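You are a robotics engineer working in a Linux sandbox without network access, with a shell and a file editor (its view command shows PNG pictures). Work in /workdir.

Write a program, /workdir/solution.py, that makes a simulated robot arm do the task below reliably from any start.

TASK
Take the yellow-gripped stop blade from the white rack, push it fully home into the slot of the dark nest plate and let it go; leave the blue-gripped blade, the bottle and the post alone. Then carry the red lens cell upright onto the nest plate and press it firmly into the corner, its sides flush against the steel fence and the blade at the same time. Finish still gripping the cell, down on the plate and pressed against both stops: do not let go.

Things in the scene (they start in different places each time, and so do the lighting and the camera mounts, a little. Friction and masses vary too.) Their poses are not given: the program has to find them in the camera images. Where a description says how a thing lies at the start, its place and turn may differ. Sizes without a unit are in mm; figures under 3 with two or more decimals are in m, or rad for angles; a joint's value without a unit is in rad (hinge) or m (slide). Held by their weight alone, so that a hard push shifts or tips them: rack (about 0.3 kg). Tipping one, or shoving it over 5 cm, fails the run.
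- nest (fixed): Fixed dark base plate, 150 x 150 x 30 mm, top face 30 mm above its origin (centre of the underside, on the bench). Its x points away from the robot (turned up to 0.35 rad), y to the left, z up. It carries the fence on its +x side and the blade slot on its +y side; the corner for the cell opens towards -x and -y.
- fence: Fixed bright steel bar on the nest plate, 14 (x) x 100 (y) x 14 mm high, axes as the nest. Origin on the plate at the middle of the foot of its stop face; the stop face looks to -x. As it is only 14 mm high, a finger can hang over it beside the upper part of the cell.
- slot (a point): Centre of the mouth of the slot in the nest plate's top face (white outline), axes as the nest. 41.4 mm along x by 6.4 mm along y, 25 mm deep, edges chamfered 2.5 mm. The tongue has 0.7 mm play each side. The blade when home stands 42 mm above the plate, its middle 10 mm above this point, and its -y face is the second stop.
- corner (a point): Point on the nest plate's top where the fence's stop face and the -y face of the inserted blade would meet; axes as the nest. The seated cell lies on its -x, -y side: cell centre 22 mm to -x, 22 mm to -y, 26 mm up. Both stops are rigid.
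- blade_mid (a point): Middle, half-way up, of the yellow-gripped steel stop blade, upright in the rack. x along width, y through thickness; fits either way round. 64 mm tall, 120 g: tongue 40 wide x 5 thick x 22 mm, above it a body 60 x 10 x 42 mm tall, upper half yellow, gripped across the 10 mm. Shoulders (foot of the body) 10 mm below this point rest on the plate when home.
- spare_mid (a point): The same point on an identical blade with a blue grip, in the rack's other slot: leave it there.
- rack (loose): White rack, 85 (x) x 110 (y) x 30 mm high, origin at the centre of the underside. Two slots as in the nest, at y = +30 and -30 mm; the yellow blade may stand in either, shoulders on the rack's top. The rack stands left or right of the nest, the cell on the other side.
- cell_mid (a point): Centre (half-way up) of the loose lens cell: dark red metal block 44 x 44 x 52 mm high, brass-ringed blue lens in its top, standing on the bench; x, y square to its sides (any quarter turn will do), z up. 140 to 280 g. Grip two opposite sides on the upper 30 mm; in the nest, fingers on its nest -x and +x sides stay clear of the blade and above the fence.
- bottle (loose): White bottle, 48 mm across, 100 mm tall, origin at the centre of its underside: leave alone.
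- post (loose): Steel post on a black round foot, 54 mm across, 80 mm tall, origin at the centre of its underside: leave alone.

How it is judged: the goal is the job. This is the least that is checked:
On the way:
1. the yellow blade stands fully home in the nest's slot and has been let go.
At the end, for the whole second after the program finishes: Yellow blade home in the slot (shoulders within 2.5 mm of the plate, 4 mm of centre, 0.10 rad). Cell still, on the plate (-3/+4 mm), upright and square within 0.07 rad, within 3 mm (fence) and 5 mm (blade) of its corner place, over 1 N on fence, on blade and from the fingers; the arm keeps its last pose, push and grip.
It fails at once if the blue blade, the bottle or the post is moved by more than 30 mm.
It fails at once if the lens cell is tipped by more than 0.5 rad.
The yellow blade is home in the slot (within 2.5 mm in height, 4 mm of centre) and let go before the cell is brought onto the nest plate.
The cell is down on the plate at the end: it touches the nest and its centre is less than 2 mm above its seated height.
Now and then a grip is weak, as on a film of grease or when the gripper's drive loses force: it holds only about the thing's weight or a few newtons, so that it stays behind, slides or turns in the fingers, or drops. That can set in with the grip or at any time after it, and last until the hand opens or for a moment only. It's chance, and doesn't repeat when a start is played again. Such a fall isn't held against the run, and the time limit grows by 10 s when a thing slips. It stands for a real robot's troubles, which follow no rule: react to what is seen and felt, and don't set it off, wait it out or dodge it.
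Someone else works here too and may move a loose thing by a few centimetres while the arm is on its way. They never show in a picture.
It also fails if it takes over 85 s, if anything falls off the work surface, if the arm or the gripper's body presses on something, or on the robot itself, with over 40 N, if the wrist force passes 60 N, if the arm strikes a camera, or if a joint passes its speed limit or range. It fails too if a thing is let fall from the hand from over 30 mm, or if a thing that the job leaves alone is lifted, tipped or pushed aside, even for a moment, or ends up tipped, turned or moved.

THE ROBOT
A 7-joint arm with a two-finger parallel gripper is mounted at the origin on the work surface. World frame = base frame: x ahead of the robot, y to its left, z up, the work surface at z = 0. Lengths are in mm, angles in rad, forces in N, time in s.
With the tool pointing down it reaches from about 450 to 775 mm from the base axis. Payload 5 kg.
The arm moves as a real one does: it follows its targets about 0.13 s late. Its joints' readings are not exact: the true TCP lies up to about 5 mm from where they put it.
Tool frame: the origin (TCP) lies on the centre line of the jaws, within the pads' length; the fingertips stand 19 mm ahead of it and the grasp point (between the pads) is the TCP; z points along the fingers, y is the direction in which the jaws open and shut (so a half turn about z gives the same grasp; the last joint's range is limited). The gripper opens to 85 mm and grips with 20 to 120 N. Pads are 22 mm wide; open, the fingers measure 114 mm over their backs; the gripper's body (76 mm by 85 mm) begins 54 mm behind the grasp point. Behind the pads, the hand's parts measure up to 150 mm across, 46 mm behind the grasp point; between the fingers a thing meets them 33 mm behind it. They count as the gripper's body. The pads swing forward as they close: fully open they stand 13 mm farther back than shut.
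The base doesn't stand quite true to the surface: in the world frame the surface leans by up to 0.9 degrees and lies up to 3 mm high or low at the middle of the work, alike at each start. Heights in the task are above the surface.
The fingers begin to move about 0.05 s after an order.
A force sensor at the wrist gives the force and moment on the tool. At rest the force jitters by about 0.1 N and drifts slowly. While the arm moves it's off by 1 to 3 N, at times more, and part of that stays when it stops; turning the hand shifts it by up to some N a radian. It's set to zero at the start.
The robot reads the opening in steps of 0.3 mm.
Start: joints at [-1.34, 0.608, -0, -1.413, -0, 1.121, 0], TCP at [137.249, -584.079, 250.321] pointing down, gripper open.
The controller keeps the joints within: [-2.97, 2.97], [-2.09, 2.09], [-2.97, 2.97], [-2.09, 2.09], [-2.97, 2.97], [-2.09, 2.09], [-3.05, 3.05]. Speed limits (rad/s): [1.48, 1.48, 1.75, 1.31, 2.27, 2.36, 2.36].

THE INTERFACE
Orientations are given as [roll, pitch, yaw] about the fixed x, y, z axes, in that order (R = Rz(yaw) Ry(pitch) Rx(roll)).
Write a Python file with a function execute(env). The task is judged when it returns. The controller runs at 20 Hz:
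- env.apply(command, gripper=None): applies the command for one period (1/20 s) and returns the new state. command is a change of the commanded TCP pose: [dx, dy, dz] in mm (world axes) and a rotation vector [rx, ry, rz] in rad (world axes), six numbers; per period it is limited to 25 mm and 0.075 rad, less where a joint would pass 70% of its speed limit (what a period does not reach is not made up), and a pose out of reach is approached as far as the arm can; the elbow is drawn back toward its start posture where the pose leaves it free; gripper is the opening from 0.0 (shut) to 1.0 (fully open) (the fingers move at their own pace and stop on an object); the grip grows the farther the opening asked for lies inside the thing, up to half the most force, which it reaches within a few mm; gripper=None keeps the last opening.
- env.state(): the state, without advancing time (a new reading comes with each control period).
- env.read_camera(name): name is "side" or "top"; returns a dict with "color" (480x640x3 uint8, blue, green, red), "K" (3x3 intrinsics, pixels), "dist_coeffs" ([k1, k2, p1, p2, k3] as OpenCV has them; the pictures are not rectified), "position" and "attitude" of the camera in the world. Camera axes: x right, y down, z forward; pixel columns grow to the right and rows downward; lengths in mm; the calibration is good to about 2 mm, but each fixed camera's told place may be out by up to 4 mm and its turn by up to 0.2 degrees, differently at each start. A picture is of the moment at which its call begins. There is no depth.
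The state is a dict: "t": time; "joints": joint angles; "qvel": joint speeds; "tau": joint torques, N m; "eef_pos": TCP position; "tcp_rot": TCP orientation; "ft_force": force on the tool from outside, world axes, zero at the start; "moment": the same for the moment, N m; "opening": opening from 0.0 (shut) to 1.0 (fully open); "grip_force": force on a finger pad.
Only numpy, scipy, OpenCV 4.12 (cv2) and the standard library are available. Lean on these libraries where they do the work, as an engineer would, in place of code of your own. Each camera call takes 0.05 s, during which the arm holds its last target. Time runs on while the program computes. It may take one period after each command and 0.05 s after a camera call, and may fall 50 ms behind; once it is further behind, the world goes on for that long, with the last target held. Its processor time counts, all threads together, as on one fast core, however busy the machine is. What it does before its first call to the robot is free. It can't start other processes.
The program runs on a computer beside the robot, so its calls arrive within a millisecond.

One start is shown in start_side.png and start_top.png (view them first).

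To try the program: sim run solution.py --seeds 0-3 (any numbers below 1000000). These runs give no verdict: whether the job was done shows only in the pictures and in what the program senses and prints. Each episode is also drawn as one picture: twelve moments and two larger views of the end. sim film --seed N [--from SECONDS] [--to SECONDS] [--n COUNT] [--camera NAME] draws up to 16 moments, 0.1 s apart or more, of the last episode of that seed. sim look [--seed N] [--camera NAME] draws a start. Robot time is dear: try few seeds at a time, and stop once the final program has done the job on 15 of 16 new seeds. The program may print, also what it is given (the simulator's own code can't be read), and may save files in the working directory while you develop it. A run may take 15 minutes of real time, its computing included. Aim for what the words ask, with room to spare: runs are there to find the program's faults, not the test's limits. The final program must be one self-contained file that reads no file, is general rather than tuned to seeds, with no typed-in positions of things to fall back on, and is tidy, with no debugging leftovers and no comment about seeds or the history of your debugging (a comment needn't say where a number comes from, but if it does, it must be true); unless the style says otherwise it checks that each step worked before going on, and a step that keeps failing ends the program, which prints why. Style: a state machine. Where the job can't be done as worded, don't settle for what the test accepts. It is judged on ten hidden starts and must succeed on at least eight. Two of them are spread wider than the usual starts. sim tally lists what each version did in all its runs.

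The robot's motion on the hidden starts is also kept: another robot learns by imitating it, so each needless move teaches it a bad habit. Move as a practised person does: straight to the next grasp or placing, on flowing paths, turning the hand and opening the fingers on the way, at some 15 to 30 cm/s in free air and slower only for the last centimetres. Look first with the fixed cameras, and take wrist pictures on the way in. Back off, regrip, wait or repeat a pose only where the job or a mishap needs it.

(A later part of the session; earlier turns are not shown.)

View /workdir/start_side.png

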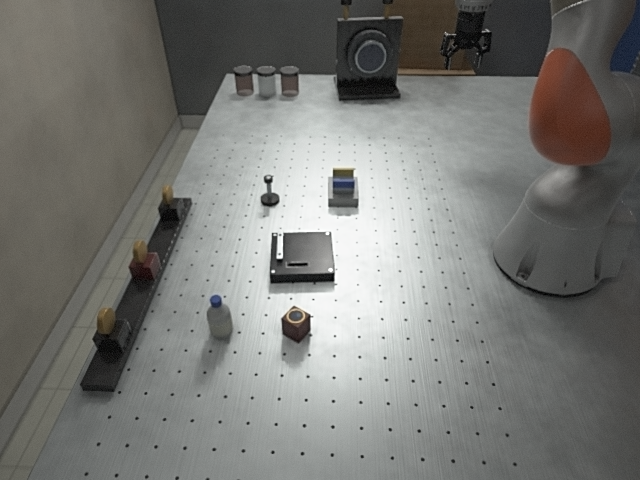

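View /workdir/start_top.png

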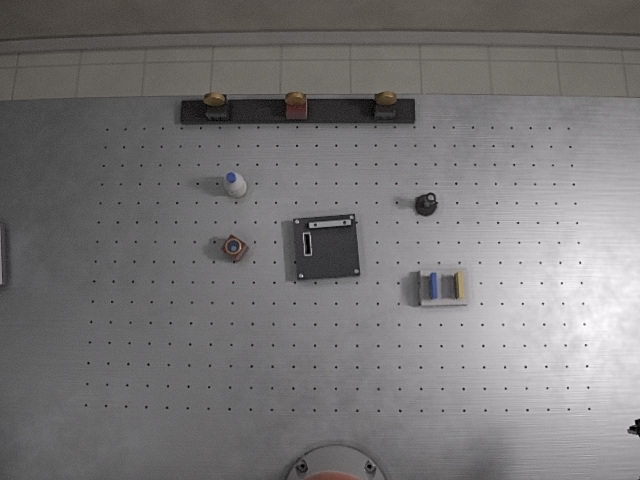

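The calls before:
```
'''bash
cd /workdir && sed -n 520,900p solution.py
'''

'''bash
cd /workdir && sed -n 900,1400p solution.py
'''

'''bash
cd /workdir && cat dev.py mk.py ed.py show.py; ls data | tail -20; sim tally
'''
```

```text

def lay_blade(grip, top, before, boxes):
    """Pose of a fallen blade: it rests on that side of its grip where new edges show."""
    x, z = np.vstack([top_points(plate((0, 0, 0), 60, 20)), top_points(plate((0, -21, 0), 40, 20))]).T[:2]
    steel = np.c_[x, 0 * x, z]
    thickness = np.where(z > -10.5, 4.5, 2.0)
    now, then = grey(top.image), grey(before.image)
    change = cv2.GaussianBlur(now - then * cv2.blur(now, (61, 61)) / cv2.blur(then, (61, 61)), (0, 0), 0.7)
    edges = cv2.blur(np.hypot(*np.gradient(change)), (3, 3))
    options = []
    for sense in (1, -1):
        def lying(roll):
            return grip @ pose(rotation=turn(sense * roll * X)) @ pose(-22 * Z)

        def sunk(roll):
            points = at(lying(roll), steel)
            return (points[:, 2] - thickness < ground(points, boxes)).any()

        roll = next(filter(sunk, np.arange(2.6, 0.3, -0.02)), None)
        if roll is not None:
            T = lying(np.pi / 2 if abs(roll - np.pi / 2) < 0.1 else roll)
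            u, v = top.camera.project(at(T, steel[z < 5])).T.round().astype(int)
            options.append((np.median(edges[v, u]), sense, T))
    if not options:
        raise Failure("it is unclear how the blade lies")
    found = fit(top, BLADE, max(options)[2])
    if found is None or found.score < GOOD_FIT:
        raise Failure("it is unclear how the blade lies")
    return found.pose


def find_bystanders(top, known):
    """Places of the bottle (by its blue cap) and the post (by its dark foot), at their tops."""
    region = top.region(workspace(0))
    for solid in known:
        region &= ~top.region(solid)
    places = []
    for strength, blur, seen_at, height in ((blue(top.image), 2, 100, 100), (darkness(top, 41), 5, 20, 80)):
        peak = cv2.minMaxLoc(cv2.GaussianBlur(strength * region, (0, 0), blur))[3]
        places.append(np.r_[top.camera.on_level(peak, seen_at)[0, :2], height])
    return places


# ---------------------------------------------------------------- the arm

DT = 0.05
CRUISE, NEAR_SPEED, ACCELERATION, TURN_SPEED = 270.0, 110.0, 700.0, 1.0


class Arm:
    """Commands and readings in the bench frame, as the joints' readings have it."""

    def __init__(self, env, bench):
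        self.env, self.bench, self.to_bench = env, bench, np.linalg.inv(bench)
        self.history = deque(maxlen=3)
        self.read(env.state())
        self.target = self.pose
        self.asked = STROKE

    def read(self, state):
        axes = self.to_bench[:3, :3]
        self.time, self.joints, self.grip_force = state["t"], state["joints"], state["grip_force"]
        self.pose = self.to_bench @ pose(state["eef_pos"], Rotation.from_euler("xyz", state["tcp_rot"]).as_matrix())
        self.force, self.moment = axes @ state["ft_force"], axes @ state["moment"]
        self.opening = min(state["opening"], 1.0) * STROKE
        self.history.append((self.force, self.moment))

    def steady(self):
        """Force and moment, averaged over the last periods."""
        return np.mean(self.history, axis=0)

    def step(self, target=None, opening=None):
        """One period towards the target, as far as the joints' speeds allow; returns the share made."""
        target = self.target if target is None else target
        self.asked = self.asked if opening is None else opening
        shift, rotvec = target[:3, 3] - self.target[:3, 3], turn_between(self.target, target)
        command = np.r_[self.bench[:3, :3] @ shift, self.bench[:3, :3] @ rotvec]
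        origins, axes, tcp = joint_frames(self.joints)
        jacobian = np.vstack([np.cross(axes, tcp - origins).T, axes.T])
        load = np.max(abs(np.linalg.pinv(jacobian) @ command) / (0.6 * JOINT_SPEEDS * DT))
        share = 1 / max(1.0, load, norm(shift) / 24, norm(rotvec) / 0.072)
        self.target = moved(self.target, share * shift, share * rotvec)
        self.read(self.env.apply(share * command, gripper=float(np.clip(self.asked / STROKE, 0, 1))))
        return share

    def nudge(self, shift, opening=None):
        self.step(moved(self.target, shift), opening)

    def settle(self, tolerance=0.3):
        """Wait for the hand to reach its target; make up what the controller has left out."""
        for _ in range(2):
            for _ in range(9):
                if norm(self.target[:3, 3] - self.pose[:3, 3]) < tolerance:
                    return
                self.step()
            if norm(self.target[:3, 3] - self.pose[:3, 3]) < 1.5:
                return
            wanted, self.target = self.target, self.pose
            self.glide(wanted)
        raise Failure("the arm does not reach its target")

    def glide(self, goal, speed=60.0):
        """A short straight move."""
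        start, rotvec = self.target, turn_between(self.target, goal)
        shift = goal[:3, 3] - start[:3, 3]
        periods = 2 + int(1.5 * max(norm(shift) / speed, norm(rotvec) / TURN_SPEED) / DT)
        for u in np.linspace(0, 1, periods + 1)[1:]:
            u = u * u * (3 - 2 * u)
            self.step(moved(start, u * shift, u * rotvec))

    def ease(self, direction, lead):
        """Keep the target no more than `lead` ahead of the hand, which bounds the push."""
        ahead = (self.target[:3, 3] - self.pose[:3, 3]) @ direction
        return -max(ahead - lead, 0) * direction

    def balls(self):
        """Spheres that hold the arm, down to the gripper's body."""
        origins, _, tcp = joint_frames(self.joints)
        base, shoulder, elbow, wrist, tcp = at(self.to_bench, [*origins[[0, 1, 3, 5]], tcp])
        flange, palm = wrist + 0.4 * (tcp - wrist), wrist + 0.56 * (tcp - wrist)
        limbs = ((base, shoulder, 130, 110), (shoulder, elbow, 110, 110), (elbow, wrist, 110, 100),
                 (wrist, flange, 100, 58), (flange, palm, 58, 42))
        return [(a + u * (b - a), ra + u * (rb - ra)) for a, b, ra, rb in limbs for u in np.linspace(0, 1, 7)]


class Estimate:
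    """Kalman filter for the TCP's error and the place of the held thing in the tool frame.

    The error has a part fixed to the bench (from the cameras) and a part that swings
    with the arm about the base axis (from the joints' readings)."""

    def __init__(self):
        self.x = np.r_[np.zeros(3), READING_ERROR, np.zeros(3)]
        self.P = np.diag([0.5, 0.5, 1.5, 1.6, 1.6, 2.0, 0, 0, 0]) ** 2
        self.rotation = np.eye(3)

    @staticmethod
    def gain(reading):
        swing = turn(np.arctan2(reading[1, 3], reading[0, 3]) * Z)
        return np.hstack([np.eye(3), swing, reading[:3, :3]])

    def error(self, reading):
        return self.gain(reading)[:, :6] @ self.x[:6]

    def tool(self, reading):
        return moved(reading, self.error(reading))

    def thing(self, reading):
        return pose(reading[:3, 3] + self.gain(reading) @ self.x, reading[:3, :3] @ self.rotation)

    def reading_for_tool(self, T):
        return moved(T, -self.error(T))

    def reading_for_thing(self, T):
        R = T[:3, :3] @ self.rotation.T
        return self.reading_for_tool(pose(T[:3, 3] - R @ self.x[6:], R))

    def observe(self, reading, position, directions, sigma):
        """The held thing is at `position`, as far as the given directions go."""
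        H = directions @ self.gain(reading)
        K = self.P @ H.T @ np.linalg.inv(H @ self.P @ H.T + sigma ** 2 * np.eye(len(H)))
        self.x = self.x + K @ directions @ (position - self.thing(reading)[:3, 3])
        self.P = self.P - K @ H @ self.P

    def gripped(self, reading, T, rotation):
        """The fingers have closed on a thing at pose T, which centres it between them."""
        self.rotation = rotation
        self.x[6:], self.P[6:], self.P[:, 6:] = 0, 0, 0
        self.P[6:, 6:] = np.diag([50.0, 0.1, 50.0]) ** 2
        self.observe(reading, T[:3, 3], np.eye(3), 0.7)

    def doubt(self, reading, direction):
        """Standard deviation of the TCP's place along a direction."""
        h = direction @ self.gain(reading)[:, :6]
        return np.sqrt(h @ self.P[:6, :6] @ h)

    def correct(self, shift):
        """The TCP turns out to be this far from where it was thought."""
        self.x[:3] += capped(shift, 5)

    def travelled(self):
        self.P[:3, :3] += np.diag([0.6, 0.6, 0.5]) ** 2

    def slipped(self, reading, sideways):
        """The thing may have slid along the pads, up or down or less likely in the given direction."""
        slides = np.array([12 * Z, 4 * sideways]) @ reading[:3, :3] * (1, 0, 1)
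        self.P[6:, 6:] += slides.T @ slides


class Path:
    """Up from the start, across over the obstacles and down to the end, with rounded corners.

    The first `rise` and the last `drop` mm are vertical; the hand turns in between."""
    MIN_RADIUS = 480.0

    def __init__(self, start, end, rise, drop, obstacles, boxes):
        self.start, self.end, self.rotvec = start, end, turn_between(start, end)
        lowest = max(start[2, 3] + rise + 12 if rise else 0, end[2, 3] + drop + 12)
        for height in lowest + np.arange(0, 130, 8):
            self.lay_out(height, rise, drop)
            if not self.collides(obstacles, boxes):
                break
        self.schedule()

    def lay_out(self, height, rise, drop):
        a, b = self.start[:3, 3], self.end[:3, 3]
        over_a, over_b = np.r_[a[:2], max(height, a[2])], np.r_[b[:2], height]
        via = (over_a + over_b) / 2
        bow = min(self.MIN_RADIUS, norm(a[:2]), norm(b[:2])) - norm(via[:2])
        via[:2] += 2 * max(bow, 0) * unit(via[:2])
        leave = over_a + capped(0.6 * (via - over_a), 70 * (over_a[2] > a[2]))
        arrive = over_b + capped(0.6 * (via - over_b), 70)
        up, down = a + max(rise, over_a[2] - a[2] - 45) * Z, b + max(drop, height - b[2] - 35) * Z
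        u = np.linspace(0, 1, 40)[:, None]
        curves = ((a, (a + up) / 2, up), (up, over_a, leave), (leave, via, arrive),
                  (arrive, over_b, down), (down, (down + b) / 2, b))
        points = np.vstack([(1 - u) ** 2 * p + 2 * u * (1 - u) * q + u ** 2 * r for p, q, r in curves])
        length = np.r_[0, np.cumsum(norm(np.diff(points, axis=0), axis=1))]
        self.s = np.linspace(0, length[-1], int(length[-1] / 2) + 5)
        self.points = np.column_stack([np.interp(self.s, length, c) for c in points.T])
        self.across = np.clip((self.s - rise) / (length[-1] - rise - drop), 0, 1)
        self.turned = self.across ** 2 * (3 - 2 * self.across)

    def collides(self, obstacles, boxes):
        free = np.nonzero((self.across > 0) & (self.across < 1))[0][::3]
        rotations = Rotation.from_rotvec(np.outer(self.turned[free], self.rotvec)).as_matrix() @ self.start[:3, :3]
        local = (obstacles - self.points[free, None]) @ rotations
        from_ends = np.minimum(*(norm(self.points[free, :2] - self.points[i, :2], axis=1) for i in (0, -1)))
        clearance = np.outer(np.minimum(from_ends / 25, 1), 12 * Z)[:, None] + (7, 7, 0)
        return any(((local > low - clearance) & (local < high + clearance)).all(-1).any() for low, high in boxes)

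    def schedule(self):
        s = self.s
        curvature = norm(np.gradient(np.gradient(self.points, s, axis=0), s, axis=0), axis=1)
        limit = np.where((self.across > 0) & (self.across < 1), CRUISE, NEAR_SPEED)
        limit = np.minimum(limit, np.sqrt(1.5 * ACCELERATION / (curvature + 1e-9)))
        limit = np.minimum(limit, TURN_SPEED / (norm(self.rotvec) * np.gradient(self.turned, s) + 1e-9))
        limit[[0, -1]] = 0
        speed = np.sqrt((limit ** 2 + 2 * ACCELERATION * abs(s - s[:, None])).min(1))
        self.t = np.r_[0, np.cumsum(2 * np.diff(s) / (speed[1:] + speed[:-1]))]
        self.duration = self.t[-1]
        self.drop_time = self.t[np.argmax(self.across >= 1)]

    def at_time(self, t):
        """The pose at time t, and the share of the way across that is done."""
        position = [np.interp(t, self.t, c) for c in self.points.T]
        turned = np.interp(t, self.t, self.turned)
        return pose(position, turn(turned * self.rotvec) @ self.start[:3, :3]), turned


# ---------------------------------------------------------------- the job

# tool: the TCP's pose in the thing's frame; width: of the thing between the pads;
# opening: of the fingers on the way in.
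Grasp = namedtuple("Grasp", "tool width opening")
BLADE_GRASP = Grasp(pose((0, 0, 26), DOWN), 10.0, 32.0)
CELL_GRASP = Grasp(pose((0, 0, 15), DOWN), 44.0, 68.0)


def end_grasp(blade, angle, height, hand):
    """Grasp across the width of a lying blade, `height` from its middle, the hand at an angle to it."""
    face = np.sign(blade[2, 1]) * Y
    approach = -np.cos(angle) * Z - np.sin(angle) * face
    point = height * Z + 12.5 * face
    tools = [pose(point, np.c_[np.cross(jaw, approach), jaw, approach]) for jaw in (X, -X)]
    bearing = np.arctan2(blade[1, 3], blade[0, 3])

    def effort(tool):
        wound_up = abs(wrap(yaw_of(blade @ tool) - bearing, 2 * np.pi)) > 2.0
        return norm(turn_between(hand, blade @ tool)) + 10 * wound_up

    return Grasp(min(tools, key=effort), 60.0, 78.0)


TRIES = 6
FIRM_GRIP = 50.0                        # a sound grip presses with about 60 N
BUMP_FORCE = 12.0
TOUCH_MOMENT = 0.035
LOOK_INTERVAL = 0.3
SLIP_SHIFT, SLIP_TURN = 5.0, 0.14
DESCENT = ((0.5, 5, 14, 17, 23, 29), (5, 32, 32, 9, 9, 30))    # blade's height over home, and its speed there
SLOT_SEARCH = ((0, 0), (0, 3.5), (0, -3.5), (4, 0), (-4, 0), (0, 7), (0, -7), (4, 4), (-4, -4), (4, -4), (-4, 4))
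PRESS = np.array([13.0, 13.0, 7.0])     # on the fence, the blade and the plate
SEATED = np.array([[-3.0, -3.0, -2.5], [5.0, 6.0, 3.5]])    # how far along these the stops may be met


class Job:
    """The state machine: each state is a method that returns the next state."""

    def __init__(self, env):
        self.env = env
        self.estimate = Estimate()
        self.cameras, self.arm, self.first_look = {}, None, None
        self.nest = self.rack = self.home = self.seat = None
        self.bystanders = []
        self.places = {}                # last known pose of each thing when not in the hand
        self.grasp = self.held = None
        self.no_load = np.zeros(3)      # the wrist force when nothing was last touched
        self.loose = False              # the grip has been weak, or the thing has slipped in it
        self.shifted = set()            # things that someone has moved
        self.blade_home = False

    def run(self):
        state, visits = self.survey, Counter()
        while state is not None:
            visits[state] += 1
            if visits[state] > TRIES:
                raise Failure(f"{state.__name__} keeps failing")
            try:
                state = state()
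            except Mishap as mishap:
                print(f"{self.arm.time:.1f} s, {state.__name__}: {mishap}")
                state = mishap.recovery

    # ------------------------------------------------------------ seeing

    def picture(self, name, image=None):
        arm = self.arm
        tool = self.estimate.tool(arm.pose)
        hand, balls = [at(tool, solid) for solid in hand_solids(arm.opening)], arm.balls()
        boxes, spare = [], None
        if self.rack is not None:
            boxes = [at(self.nest, NEST.hull), at(self.rack, RACK)] + [at(self.home, BLADE.hull)] * self.blade_home
            spare = at(self.rack, BLADE.solids[0] + SPARE)
        if image is None:
            image = self.env.read_camera(name)["color"]
        return Picture(self.cameras[name], image, hand, balls, boxes, spare)

    def best_camera(self, T):
        """The top camera, unless the arm hides pose T from it."""
        eye = self.cameras["top"].centre
        sight = unit(T[:3, 3] - eye)
        hidden = any(norm(np.cross(centre - eye, sight)) < radius + 35 for centre, radius in self.arm.balls())
        return "side" if hidden else "top"

    def watch_place(self, model):
        """Follow a standing thing that someone may move while the hand is on its way to it."""
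        known = self.places[model.name]
        picture = self.picture(self.best_camera(known))
        found = fit(picture, model, known)
        if found is None:
            return
        if found.score < GOOD_FIT:
            found = search(picture, model, known[2, 3], surroundings(known, 90))
        if found.score < GOOD_FIT:
            if Patch(picture, model, known).visible > 0.7:
                raise Mishap(f"the {model.name} is no longer where it was", self.finder(model))
            return
        if apart(found.pose, known) > 4:
            self.shifted.add(model.name)
            weight = 1.0
        else:
            weight = 0.5 * (model.name in self.shifted)
        spin = wrap(yaw_of(found.pose) - yaw_of(known), np.pi if model is BLADE else np.pi / 2)
        self.places[model.name] = moved(known, weight * (found.pose - known)[:3, 3], weight * spin * Z)
        if model is BLADE and apart(known, self.rack) < RACK_PITCH:
            self.rack = self.places[model.name] @ np.linalg.inv(known) @ self.rack

    def watch_held(self, closely=False):
        """Measure the held thing with the side camera.

        A passing look only tells whether it has slid; a close look at the blade also
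        corrects the estimate, and shows whether it has turned between the pads."""
        model, reading = self.held, self.arm.pose
        if model is BLADE and self.grasp is not BLADE_GRASP:
            return
        picture = self.picture("side")
        expected, jaw = self.estimate.thing(reading), reading[:3, 1]
        sight = unit(expected[:3, 3] - picture.camera.centre)
        sideways = unit(np.cross(sight, Z))
        across = np.array([sideways, np.cross(sideways, sight)])
        freedoms = np.c_[across, np.zeros((2, 3))]
        if closely:
            freedoms = np.vstack([freedoms, np.r_[0, 0, 0, 0.03 * jaw]])
        found = fit(picture, model, expected, freedoms)
        if found is not None and found.score < GOOD_FIT:
            found = fit(picture, model, moved(expected, -15 * Z), freedoms)
        if found is None or found.score < GOOD_FIT:
            return
        centre = model.solids[0].mean((0, 1))
        shift, swing = at(found.pose, centre) - at(expected, centre), turn_between(expected, found.pose) @ jaw
```

```text
        shift, swing = at(found.pose, centre) - at(expected, centre), turn_between(expected, found.pose) @ jaw
        slide = norm(across @ shift * (closely, 1)) / SLIP_SHIFT
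        alert = 0.5 if self.loose else 1.0
        turned = abs(swing) > alert * SLIP_TURN
        if slide > alert or turned:
            self.loose = True
            self.estimate.slipped(reading, sideways * closely)
        elif not closely:
            return
        if turned:
            self.estimate.rotation = turn(swing * Y) @ self.estimate.rotation
        seen = found.pose if turned else moved(expected, shift)
        self.estimate.observe(reading, seen[:3, 3], across if closely else across[1:], 1.2)

    def stands_at(self, T):
        """Whether the blade that was just let go is seen right down in its slot at pose T."""
        found = fit(self.picture("side"), BLADE, T, np.array([[*T[:3, 0], 0, 0, 0], [*Z, 0, 0, 0]]))
        if found is None or found.score < GOOD_FIT:
            return False
        return apart(found.pose, T) < 4.5 and -5 < found.pose[2, 3] - T[2, 3] < 3.5

    # ------------------------------------------------------------ moving

    def furniture(self):
        """The nest and the rack with its blue blade, as (pose, box) pairs."""
        return [(self.nest, NEST.hull), (self.nest, FENCE), (self.rack, RACK), (self.rack, BLADE.hull + SPARE)]

    def obstacles(self, without=None):
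        """Points on top of everything on the bench, with room for the bottle and post to be moved."""
        solids = self.furniture() + [(pose(place), plate((0, 0, 0), 100, 100)) for place in self.bystanders]
        solids += [(self.places[m.name], m.hull) for m in (BLADE, CELL) if m is not without]
        return np.vstack([at(T, top_points(solid)) for T, solid in solids])

    def envelope(self, opening):
        """Boxes in the tool frame around the hand and what it holds."""
        boxes = [box((0, 0, -20), (22, opening + 28, 78)), box((0, 0, -65), (40, opening / 2 + 112, 70)),
                 box((0, 0, -130), (80, 88, 152))]
        if self.held:
            boxes.append(at(pose(self.estimate.x[6:], self.estimate.rotation), self.held.hull))
        return [bounds(b) for b in boxes]

    def travel(self, goal, rise, drop, recovery, watch=None, feel=None, opening=None):
        """Move to goal(), which may change on the way.

        watch() is called when it is time for a picture, feel() in every period."""
        arm, end = self.arm, goal()
        obstacles = self.obstacles(without=self.held) - self.estimate.error(end)
        path = Path(arm.target, end, rise, drop, obstacles, self.envelope(opening or arm.opening))
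        looks = np.linspace(path.drop_time - DT, 0.25, max(2, round(path.drop_time / LOOK_INTERVAL)))
        looks = list(looks if self.held else looks[:5]) if watch else []
        t, pace, owed = 0.0, 1.0, 0.0
        change, rate, scale = np.zeros(6), np.zeros(6), np.array([1, 1, 1, 120, 120, 120])

        def advance(periods):
            nonlocal t
            T, across = path.at_time(t + periods * DT * pace)
            made = arm.step(moved(T, across * change[:3], across * change[3:]), opening if across > 0.02 else None)
            t += made * periods * DT * pace

        while True:
            now = goal()
            left = np.r_[now[:3, 3] - end[:3, 3], turn_between(end, now)] - change
            lag = norm(left * scale)
            if t >= path.duration and lag < 0.5:
                break
            rate += 0.6 * (capped(7 * left * scale, 130) / scale - rate)
            change += rate * DT
            allowed = np.clip((path.drop_time - t) / (0.15 + lag / 130), 0, 1) if lag > 6 else 1.0
            pace = min(allowed, pace + 0.25)
            look = bool(looks) and t + 1.5 * DT * pace >= looks[-1]
            advance(1 + owed + 0.5 * look)
            owed = 0.5 * look       # half of a picture's period is made up before it, half after
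            if t > 0.2 and norm(arm.force - self.no_load) > BUMP_FORCE:
                arm.step(moved(arm.pose, 4 * unit(arm.force - self.no_load)))
                self.loose = True
                if recovery is None:
                    raise Failure("the hand is blocked")
                raise Mishap("bumped into something", recovery)
            try:
                if feel:
                    feel()
                if look:
                    looks.pop()
                    watch()
            except Mishap:
                for pace in (0.6 * pace, 0.35 * pace, 0.15 * pace):
                    advance(1)
                raise
        arm.step(goal())
        self.estimate.travelled()

    def check_held(self):
        if self.arm.opening < self.grasp.width - 5:
            model, self.held = self.held, None
            self.places[model.name] = self.estimate.thing(self.arm.pose)
            raise Mishap(f"the {model.name} has left the fingers", self.finder(model))
        self.loose |= self.arm.grip_force < FIRM_GRIP

    def finder(self, model):
        return self.find_blade if model is BLADE else self.find_cell

    def rise_to_clear(self):
        """How far the fingertips must go up to be over the blades."""
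        return max(PLATE_TOP + 42 + FINGERTIP + 5 - self.arm.target[2, 3], 0)

    def reach(self, model):
        """Bring the open fingers around a standing thing."""
        arm, grasp = self.arm, self.grasp

        def goal():
            return self.estimate.reading_for_tool(self.places[model.name] @ grasp.tool)

        depth = bounds(model.hull)[1][2] - grasp.tool[2, 3] + FINGERTIP
        if apart(arm.target, goal()) < 8 and arm.target[2, 3] < goal()[2, 3] + depth and arm.opening > grasp.width + 8:
            arm.glide(goal())
        else:
            self.travel(goal, self.rise_to_clear(), depth + 10, self.finder(model),
                        watch=lambda: self.watch_place(model), opening=grasp.opening)
        arm.settle(0.6)

    def step_aside(self, model):
        """Swing the arm to the right until both cameras see where a thing was; returns their pictures."""
        arm, place = self.arm, self.places[model.name]
        arm.step(opening=max(arm.asked, self.grasp.opening))
        bearing = np.arctan2(place[1, 3], place[0, 3]) - 0.55
        hand = turn(np.clip(bearing, yaw_of(arm.target) - 1.5, yaw_of(arm.target) + 1.5) * Z) @ DOWN
        aside = pose(turn(bearing * Z) @ (max(norm(place[:2, 3]), 500), 0, 170), hand)
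        if self.best_camera(place) != "top" or arm.joints[0] > bearing + 0.1:
            self.travel(lambda: aside, self.rise_to_clear(), 0, None)
        arm.settle(5.0)
        return self.picture("top"), self.picture("side")

    def grip(self, model):
        """Close the fingers; at the first touch, centre the hand so that the thing is not shoved."""
        arm, width = self.arm, self.grasp.width
        sideways, jaw = arm.pose[:3, 0], arm.pose[:3, 1]
        opening = min(arm.opening, width + 5 + 5 * self.estimate.doubt(arm.pose, jaw))
        for wanted in np.linspace(arm.opening, opening, 4)[1:]:
            arm.step(opening=wanted)
        self.no_load, calm = arm.steady()
        while opening > width - 1.5:
            opening -= 1.2
            arm.step(opening=opening)
            if arm.opening > width + 1 and norm(arm.force - self.no_load) > BUMP_FORCE:
                arm.nudge(3 * Z, self.grasp.opening)
                raise Mishap("a finger is caught on something", self.finder(model))
            touch = (calm - arm.moment) @ sideways
            if arm.opening < width + 1:
                break
            if abs(touch) > TOUCH_MOMENT:
                offset = np.sign(touch) * (arm.opening + 0.5 - width) / 2
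                arm.nudge(0.7 * offset * jaw, arm.opening)
                arm.nudge(0.3 * offset * jaw)
                for opening in np.linspace(arm.opening, width - 0.5, 2 + int(abs(offset) / 1.5))[1:]:
                    arm.step(opening=opening)
                break
            calm += 0.3 * (arm.moment - calm)
        for _ in range(6):
            arm.step(opening=0)
            if arm.grip_force > FIRM_GRIP + 4:
                break
        if abs(arm.opening - width) > 5:
            raise Mishap(f"the fingers did not close on the {model.name}", self.finder(model))
        self.held, self.loose = model, False
        self.estimate.gripped(arm.pose, self.places[model.name], self.grasp.tool[:3, :3].T)

    def let_go(self):
        arm = self.arm
        self.held = None
        for _ in range(10):
            arm.step(opening=self.grasp.width + 14)
            if arm.opening > self.grasp.width + 8:
                break

    def carry(self, goal, rise, retry, put_back=None):
        """Take the held thing to a pose; if the grip fails while still over its place, put it back."""
        name = self.held.name

        def feel():
            self.check_held()
            if self.loose and put_back and apart(self.estimate.thing(self.arm.target), self.places[name]) < 25:
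                raise Mishap(f"the grip on the {name} is weak", put_back)

        feel()
        self.travel(lambda: self.estimate.reading_for_thing(goal), rise, 8, retry, self.watch_held, feel)

    def gap(self, T):
        """Height of the held thing over pose T."""
        return self.estimate.thing(self.arm.pose)[2, 3] - T[2, 3]

    def push_down(self, T):
        """Lower the blade towards pose T, yielding sideways and wiggling where it catches.

        Tells whether it came to a stop."""
        arm, zero = self.arm, self.arm.steady()[0]
        level, waited, wiggle = self.gap(T), 0, np.zeros(3)
        while waited < (4 if level < 2.5 else 24):
            self.check_held()
            force, gap = arm.force - zero, self.gap(T)
            if gap < -3:
                return False
            if gap < level - 0.5:
                level, waited, wiggle = gap, 0, np.zeros(3)
            side = force * (1, 1, 0)
            step = capped(0.05 * (side - capped(side, 0.8)), 0.5)
            push = 2.2 if arm.grip_force < FIRM_GRIP else 7.0
            if force[2] > min(push - 0.5, 2.5):
                waited += 1
                step += arm.ease(-Z, 0.3) if waited == 1 else np.clip(0.012 * (force[2] - push), -0.1, 0.15) * Z
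                if waited > 2 and level >= 2.5:
                    spiral = min(0.25 * (waited - 2), 1.6) * turn(0.6 * waited * Z)[:, 1]
                    step, wiggle = step + spiral - wiggle, spiral
            else:
                ordered = gap + arm.target[2, 3] - arm.pose[2, 3]
                step -= DT * Z * (5 if waited else np.interp(ordered, *DESCENT))
            arm.nudge(step)
        return True

    def insert(self, T):
        """Put the held blade's tongue into the slot in which it stands at pose T, and let go."""
        arm, tried = self.arm, []
        arm.settle(0.5 if self.loose else 2.0)
        self.watch_held(closely=True)
        while self.gap(T) > 2.5:
            if self.gap(T) > TONGUE - 6:
                aims = (self.estimate.reading_for_thing(T @ pose((x, y, TONGUE + 2.5))) for x, y in SLOT_SEARCH)
                aim = next((a for a in aims if all(apart(a, b) > 1.5 for b in tried)), None)
                if aim is None or len(tried) > len(SLOT_SEARCH):
                    raise Failure("the blade does not go into the slot")
                if tried:
                    arm.glide(moved(arm.target, max(TONGUE + 2.5 - self.gap(T), 1) * Z))
                tried.append(aim)
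                arm.glide(aim)
                if self.loose:
                    arm.settle()
            if self.push_down(T) and not self.loose:
                if abs(self.gap(T)) < 2.5:
                    self.estimate.observe(arm.pose, T[:3, 3], np.eye(3), 0.6)
                    break
                if self.gap(T) > TONGUE - 1.5:
                    self.estimate.observe(arm.pose, T[:3, 3] + TONGUE * Z, Z[None], 0.5)
            arm.nudge(arm.ease(-Z, 0))
            self.watch_held(closely=True)
            if self.gap(T) <= TONGUE - 6:
                break
            print(f"{arm.time:.1f} s: the tongue has not found the slot")
        self.places[BLADE.name] = T
        self.let_go()

    def feel_for_stops(self, T, directions, limit, speed):
        """Move the held thing along each direction until it meets a stop there, near pose T.

        Tells whether it has met them all before the hand went `limit` mm too far. Only the way
        down is kept up with a weak grip."""
        arm = self.arm
        felt = np.zeros(len(directions))
        while (felt < 2).any():
            self.check_held()
            if self.loose and len(directions) > 1:
                return False
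            if (directions @ (self.estimate.thing(arm.pose)[:3, 3] - T[:3, 3]) > limit).any():
                return False
            push = np.maximum(directions @ (self.no_load - arm.force), 0)
            touching = push > 3 + 0.4 * (push.sum() - push)
            felt = np.where(touching | (felt >= 2), felt + 1, 0)
            step = np.where(felt > 0, np.clip(0.008 * (4 - push), -0.1, 0.05), speed * DT)
            arm.nudge(step @ directions + sum(arm.ease(d, 0.2) for d in directions[felt == 1]))
        return True

    def feel_for_ground(self):
        """Touch down with the open fingertips, and rise by what they swing forward in closing."""
        arm = self.arm
        arm.settle()
        zero, start = arm.steady()[0], arm.target
        while arm.force[2] - zero[2] < 3:
            if arm.target[2, 3] < start[2, 3] - 12:
                break
            arm.nudge(-7 * DT * Z)
        else:
            pad = at(self.estimate.tool(arm.pose), hand_solids(arm.opening)[0].reshape(-1, 3))
            tip = pad[pad[:, 2].argmin()]
            self.estimate.correct((ground(tip[None], self.furniture())[0] - tip[2]) * Z)
            start = moved(arm.target, (arm.pose[2, 3] - arm.target[2, 3] + 2 - 4.5 * arm.pose[2, 2]) * Z)
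        arm.step(start)
        arm.settle()

    def set_down(self, T):
        """Lower the held thing onto the surface at pose T, and let go of it."""
        arm = self.arm
        if self.gap(T) > 3:
            arm.settle(1.0)
            self.watch_held()
            arm.glide(self.estimate.reading_for_thing(moved(T, min(self.gap(T), 7 if self.loose else 3) * Z)), speed=100)
            arm.settle()
            self.no_load = arm.steady()[0]
            self.feel_for_stops(T, -Z[None], 2, 4.5)
        self.places[self.held.name] = T
        self.let_go()

    # ------------------------------------------------------------ states

    def survey(self):
        shots = {name: self.env.read_camera(name) for name in ("top", "side")}
        self.cameras = {name: Camera(shot) for name, shot in shots.items()}
        self.arm = Arm(self.env, bench_pose([camera.refer_to_bench() for camera in self.cameras.values()]))
        top = self.first_look = self.picture("top", shots["top"]["color"])
        self.nest = find_nest(top)
        self.home = self.nest @ pose(SLOT + BLADE_SHOULDER * Z)
        self.seat = self.nest @ pose(CORNER + CELL_HALF * (-1, -1, 1))
        for model, height in ((BLADE, PLATE_TOP + BLADE_SHOULDER), (CELL, CELL_HALF[2])):
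            found = search(top, model, height, workspace(height))
            if found.score < GOOD_FIT:
                raise Failure(f"the {model.name} is not in sight")
            self.places[model.name] = found.pose
        blade, cell = self.places[BLADE.name], self.places[CELL.name]
        side = max((1, -1), key=lambda s: blue(top.image[top.region(
            at(blade, BLADE.solids[0] + s * RACK_PITCH * Y))]).sum())
        self.rack = upright(at(blade, side * RACK_PITCH / 2 * Y) * (1, 1, 0), yaw_of(blade) + np.pi * (side < 0))
        self.bystanders = find_bystanders(top, [at(self.nest, 1.15 * NEST.hull), at(cell, 1.5 * CELL.hull),
                                                at(self.rack, box((0, 0, 36), (95, 120, 72)))])
        return self.reach_blade

    def reach_blade(self):
        self.grasp = BLADE_GRASP
        self.reach(BLADE)
        return self.grip_blade

    def grip_blade(self):
        self.grip(BLADE)
        blade = self.places[BLADE.name]
        if self.grasp is not BLADE_GRASP and self.arm.pose[2, 2] < -0.98:
            return self.lay_blade_on_nest
        seated = apart(blade, self.home) < 2 and blade[2, 2] > 0.998
        return self.insert_blade if seated and self.grasp is BLADE_GRASP else self.carry_blade

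    def carry_blade(self):
        blade = self.places[BLADE.name]
        self.home = min((self.home, moved(self.home, 0, np.pi * Z)), key=lambda T: norm(turn_between(blade, T)))
        in_rack = apart(blade, self.rack @ pose(SPARE * (1, -1, 1))) < 3 and blade[2, 2] > 0.998
        rise = TONGUE + 4 if self.grasp is BLADE_GRASP else 60
        self.carry(moved(self.home, (TONGUE + 6) * Z), rise, self.carry_blade,
                   self.return_blade if in_rack else None)
        return self.insert_blade

    def return_blade(self):
        self.insert(self.places[BLADE.name])
        return self.reach_blade if self.stands_at(self.places[BLADE.name]) else self.find_blade

    def insert_blade(self):
        self.insert(self.home)
        if not self.stands_at(self.home):
            raise Mishap("the blade is not home", self.find_blade)
        self.blade_home = True
        return self.reach_cell

    def find_blade(self):
        """See where the blade has got to: home, standing in a slot, or fallen."""
        top, side = self.step_aside(BLADE)
        boxes = self.furniture()
        grip = find_grip(top, side, boxes)
        middle = grip @ pose(-22 * Z)
        if middle[2, 3] < PLATE_TOP + BLADE_SHOULDER - 6:
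            self.places[BLADE.name] = lay_blade(grip, top, self.first_look, boxes)
            return self.reach_fallen_blade
        self.places[BLADE.name] = middle
        if apart(middle, self.home) < 3 and middle[2, 3] < self.home[2, 3] + 3 and middle[2, 2] > 0.995:
            self.places[BLADE.name], self.blade_home = self.home, True
            return self.reach_cell
        if apart(middle, self.rack) < RACK_PITCH and middle[2, 2] > 0.995:
            self.places[BLADE.name] = upright(np.r_[middle[:2, 3], self.home[2, 3]], yaw_of(middle))
            self.rack = upright(self.places[BLADE.name][:3, 3], yaw_of(self.rack)) @ pose(SPARE * (1, 1, -1))
        return self.reach_blade

    def reach_fallen_blade(self):
        """Take a fallen blade by its ends.

        To stand it up, the hand leans by half of what the blade must turn. Where there is no
        room for that, the hand stays upright and first lays the blade on the nest."""
        arm, blade = self.arm, self.places[BLADE.name]
        obstacles = self.obstacles(without=BLADE)
        obstacles = obstacles[obstacles[:, 2] > blade[2, 3] - 2]
        tilt = np.arccos(blade[2, 2])
        choices = [(tilt / 2, 27.0)] * bool(abs(blade[0, 2]) < 0.6) + [(tilt, 10.0), (tilt, 20.0), (tilt, 0.0)]
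        for angle, height in choices:
            self.grasp = end_grasp(blade, angle, height, arm.target)
            tool = self.grasp.tool
            local = at(np.linalg.inv(blade @ tool), obstacles)
            if not any(((local > low - 2) & (local < high + 2)).all(1).any()
                       for low, high in self.envelope(self.grasp.opening)):
                break
        else:
            raise Failure("there is no room for the fingers around the fallen blade")
        self.travel(lambda: self.estimate.reading_for_tool(blade @ tool),
                    25 * (arm.target[2, 3] < 100), 30, self.find_blade, opening=self.grasp.opening)
        self.feel_for_ground()
        return self.grip_blade

    def lay_blade_on_nest(self):
        blade = self.places[BLADE.name]
        options = [self.nest @ pose((-25, -10, PLATE_TOP + 5), turn(yaw * Z) @ turn(roll * X))
                   for yaw in (0, np.pi) for roll in (np.pi / 2, -np.pi / 2)]
        place = min(options, key=lambda T: norm(turn_between(blade, T)))
        self.carry(moved(place, 8 * Z), 10, self.lay_blade_on_nest)
        self.set_down(place)
        return self.reach_fallen_blade

    def reach_cell(self):
        """Take the cell by the sides that need the least turning on the way to the nest's x."""
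        cell, hand = self.places[CELL.name], yaw_of(self.arm.target)

        def final(yaw):
            return min((yaw_of(self.nest) + s * np.pi / 2 for s in (1, -1)), key=lambda a: abs(a - yaw))

        yaws = yaw_of(self.nest) + wrap(yaw_of(cell) - yaw_of(self.nest) + np.arange(4) * np.pi / 2, 2 * np.pi)
        yaw = min(yaws, key=lambda a: abs(a - hand) + 1.5 * abs(final(a) - a) + 10 * (abs(a) > 2.2))
        self.places[CELL.name] = upright(cell[:3, 3], yaw)
        self.seat = upright(self.seat[:3, 3], final(yaw))
        self.grasp = CELL_GRASP
        self.reach(CELL)
        return self.grip_cell

    def grip_cell(self):
        self.grip(CELL)
        cell = self.places[CELL.name]
        in_corner = apart(cell, self.seat) < 12 and norm(turn_between(cell, self.seat)) < 0.02
        return self.seat_cell if in_corner else self.carry_cell

    def carry_cell(self):
        axes = self.nest[:3, :3]
        self.carry(moved(self.seat, axes @ (-10, -10, 9)), 8, self.carry_cell,
                   self.return_cell if apart(self.places[CELL.name], self.seat) > 40 else None)
        if self.loose:
            self.set_down(moved(self.seat, axes @ (-5, -5, 0)))
            raise Mishap("the cell has slipped in the fingers", self.reach_cell)
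        self.arm.glide(self.estimate.reading_for_thing(moved(self.seat, axes @ (-3.5, -3.5, 2.5))))
        self.arm.settle()
        self.no_load = self.arm.steady()[0]
        return self.seat_cell

    def return_cell(self):
        self.set_down(self.places[CELL.name])
        return self.reach_cell

    def find_cell(self):
        """See where the cell has got to; it stands on the bench, the nest or the rack."""
        top, _ = self.step_aside(CELL)
        found = search(top, CELL, CELL_HALF[2], workspace(CELL_HALF[2]))
        if found.pose is not None and ground(found.pose[None, :3, 3], self.furniture())[0] > 0:
            found = search(top, CELL, PLATE_TOP + CELL_HALF[2], surroundings(found.pose, 70))
        if found.score < GOOD_FIT:
            raise Failure("the cell is not seen standing")
        self.places[CELL.name] = found.pose
        return self.reach_cell

    def regrip_cell(self):
        """Let go of the cell on the plate, where it settles flat, to take it again."""
        offset = (self.estimate.thing(self.arm.pose)[:3, 3] - self.seat[:3, 3]) @ self.nest[:3, :3]
        self.places[CELL.name] = moved(self.seat, self.nest[:3, :3] @ (np.minimum(offset, 0) * (1, 1, 0)))
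        self.let_go()
        return self.reach_cell

    def seat_cell(self):
        """Slide the cell down into the corner, and press it on the fence, the blade and the plate."""
        arm, directions = self.arm, (self.nest[:3, :3] * (1, 1, -1)).T
        if not self.feel_for_stops(self.seat, directions, SEATED[1], 7.0):
            raise Mishap("the cell gives way in the fingers", self.regrip_cell)
        steady = 0
        for _ in range(50):
            self.check_held()
            push = directions @ (self.no_load - arm.force)
            offset = directions @ (self.estimate.thing(arm.pose)[:3, 3] - self.seat[:3, 3])
            steady = steady + 1 if (abs(push - PRESS) < 0.25 * PRESS).all() else 0
            if steady >= 6 or self.loose or (offset > SEATED[1]).any():
                break
            arm.nudge(np.clip((0.02, 0.025, 0.008) * (PRESS - push), -0.3, 0.25) @ directions)
        if steady < 6 or self.loose:
            raise Mishap("the cell does not hold the push", self.regrip_cell)
        if (offset < SEATED[0]).any():
            raise Mishap("the cell does not sit square in the corner", self.regrip_cell)
        return None


def execute(env):
    try:
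        Job(env).run()
    except Failure as failure:
        print(f"Stopped: {failure}")
    else:
        print("Done: the blade is home and the cell is pressed into the corner")
```

```text
import sys;sys.path.insert(0,'/workdir')
import numpy as np,pickle,time,functools,traceback
import solution as S
from rec import Rec
np.set_printoptions(precision=2,suppress=True,linewidth=200)
def execute(env,hook=None):
    env=Rec(env);job=S.Job(env);notes=[]
    if hook: hook(env,job)
    def wrap(n):
        f=getattr(job,n)
        @functools.wraps(f)
        def g():
            env.tag=n;notes.append('%s@%.1f'%(n,job.arm.time if job.arm else 0));return f()
        setattr(job,n,g)
    for n in dir(job):
        if n=='survey' or n.endswith(('_blade','_cell','_nest')): wrap(n)
    of=S.fit;fits=[];ap=env.apply;done=[]
    def apply(c,gripper=None):
        s=ap(c,gripper)
        if np.linalg.norm(s['ft_force'])>38 and not done:
            done.append(1);print('HIGH',s['t'],' '.join(notes));env.dump(dict(fits=fits,nest=job.nest,bench=job.arm.bench,places=job.places))
        return s
    env.apply=apply
    def fit(p,m,g,*a):
        r=of(p,m,g,*a)
        fits.append((env.tag,job.arm.time,len(env.pics)-1,m.name,g,r and tuple(r),job.estimate.x.copy()))
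        return r
    S.fit=fit
    try:
        job.run();ok=True
    except S.Failure as e: print('FAIL',e);ok=False
    except Exception: traceback.print_exc(file=sys.stdout);ok=False
    except BaseException:
        print(' '.join(notes));env.dump(dict(fits=fits,nest=job.nest,bench=job.arm.bench,places=job.places));raise
    S.fit=of
    print(' '.join(notes));print('est',job.estimate.x)
    if ok:
        env.tag='after';ax=job.nest[:3,:3]*(1,1,-1);o=[]
        for i in range(22):
            job.arm.step()
            if i%7==0:o.append((job.no_load-job.arm.force)@ax)
        print('after',*o,'grip',round(job.arm.grip_force),'cell-seat',(job.estimate.thing(job.arm.pose)[:3,3]-job.seat[:3,3])@ax)
    env.read_camera('side')
    env.dump(dict(fits=fits,nest=job.nest,bench=job.arm.bench,places=job.places))
import sys
# name, state, delay, kind, duration
name,spec=sys.argv[1],sys.argv[2]
open(name,'w').write('''import sys;sys.path.insert(0,'/workdir')
import dev
SPEC=%s
def hook(env,job):
    ap=env.apply;st={'i':0,'t0':None}
    def apply(c,gripper=None):
        if st['i']<len(SPEC):
            tag,delay,mm,dur=SPEC[st['i']]
            if st['t0'] is None and env.tag==tag: st['t0']=job.arm.time
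            if st['t0'] is not None and job.arm.time>=st['t0']+delay:
                if job.arm.time>st['t0']+delay+dur or gripper*85>mm: st['i']+=1;st['t0']=None
                else: gripper=mm/85
        return ap(c,gripper)
    env.apply=apply
def execute(env): dev.execute(env,hook)
'''%spec)
s=open('/workdir/solution.py').read()
def rep(a,b):
    global s
    assert s.count(a)>=1,a
    s=s.replace(a,b)
def between(a,b,new):
    global s
    i=s.index(a);j=s.index(b,i);s=s[:i]+new+s[j:]
def save(): open('/workdir/solution.py','w').write(s)
import sys,pickle,glob,numpy as np,solution as S
np.set_printoptions(precision=2,suppress=True,linewidth=200,floatmode='fixed')
f=sys.argv[1]
f=sorted(glob.glob('data/r_*'))[int(f)] if len(f)<4 else glob.glob('data/r_*'+f+'*')[0]
log,pics,ex=pickle.load(open(f,'rb'));R=(ex['bench']@ex['nest'])[:3,:3];Ni=np.linalg.inv(ex['bench']@ex['nest'])
for a in sys.argv[2:]:
  if a=='fits':
    for tag,t,k,m,g,r,x in ex['fits']:
        print(tag,round(t,2),k,pics[k][1],m,g[:3,3],*((r[0][:3,3]-g[:3,3],S.turn_between(g,r[0]),round(r[1],2)) if r else [None]))
  else:
    for tag,c,g,s in log:
        if tag==a or ('-' in a and float(a.split('-')[0])<=s['t']<=float(a.split('-')[1])): print(tag[:8],'%.2f'%s['t'],np.array(c[:3])@R,'g%.1f'%(g*85),S.at(Ni,s['eef_pos']),'F',s['ft_force']@R,'M',s['moment']@R,'%.1f %.0f'%(s['opening']*85,s['grip_force']))
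r_1799223091901190612.pkl
r_1799223092235190982.pkl
r_1799223148085114853.pkl
r_1799223149134665361.pkl
r_1799223191642233717.pkl
r_1799223201472052561.pkl
s0.pkl
s1.pkl
s10.pkl
s11.pkl
s12.pkl
s13.pkl
s2.pkl
s3.pkl
s4.pkl
s5.pkl
s6.pkl
s7.pkl
s8.pkl
s9.pkl
version 1, grab.py: 14 runs, on seeds 0-13; peak wrist force 0 N, highest fall 0 mm, largest shift of a thing to be left alone 0 mm
version 2, exp1.py: 1 runs, on seeds 2; peak wrist force 36 N, highest fall 0 mm, largest shift of a thing to be left alone 2 mm
version 3, dev.py: 15 runs, on seeds 2-12; peak wrist force 41 N, highest fall 0 mm, largest shift of a thing to be left alone 17 mm
version 4, inj1.py: 10 runs, on seeds 3,6,12; peak wrist force 62 N, highest fall 65 mm, largest shift of a thing to be left alone 0 mm
version 5, inj2.py: 2 runs, on seeds 9,12; peak wrist force 60 N, highest fall 74 mm, largest shift of a thing to be left alone 0 mm
The program as it stands hasn't run.
```

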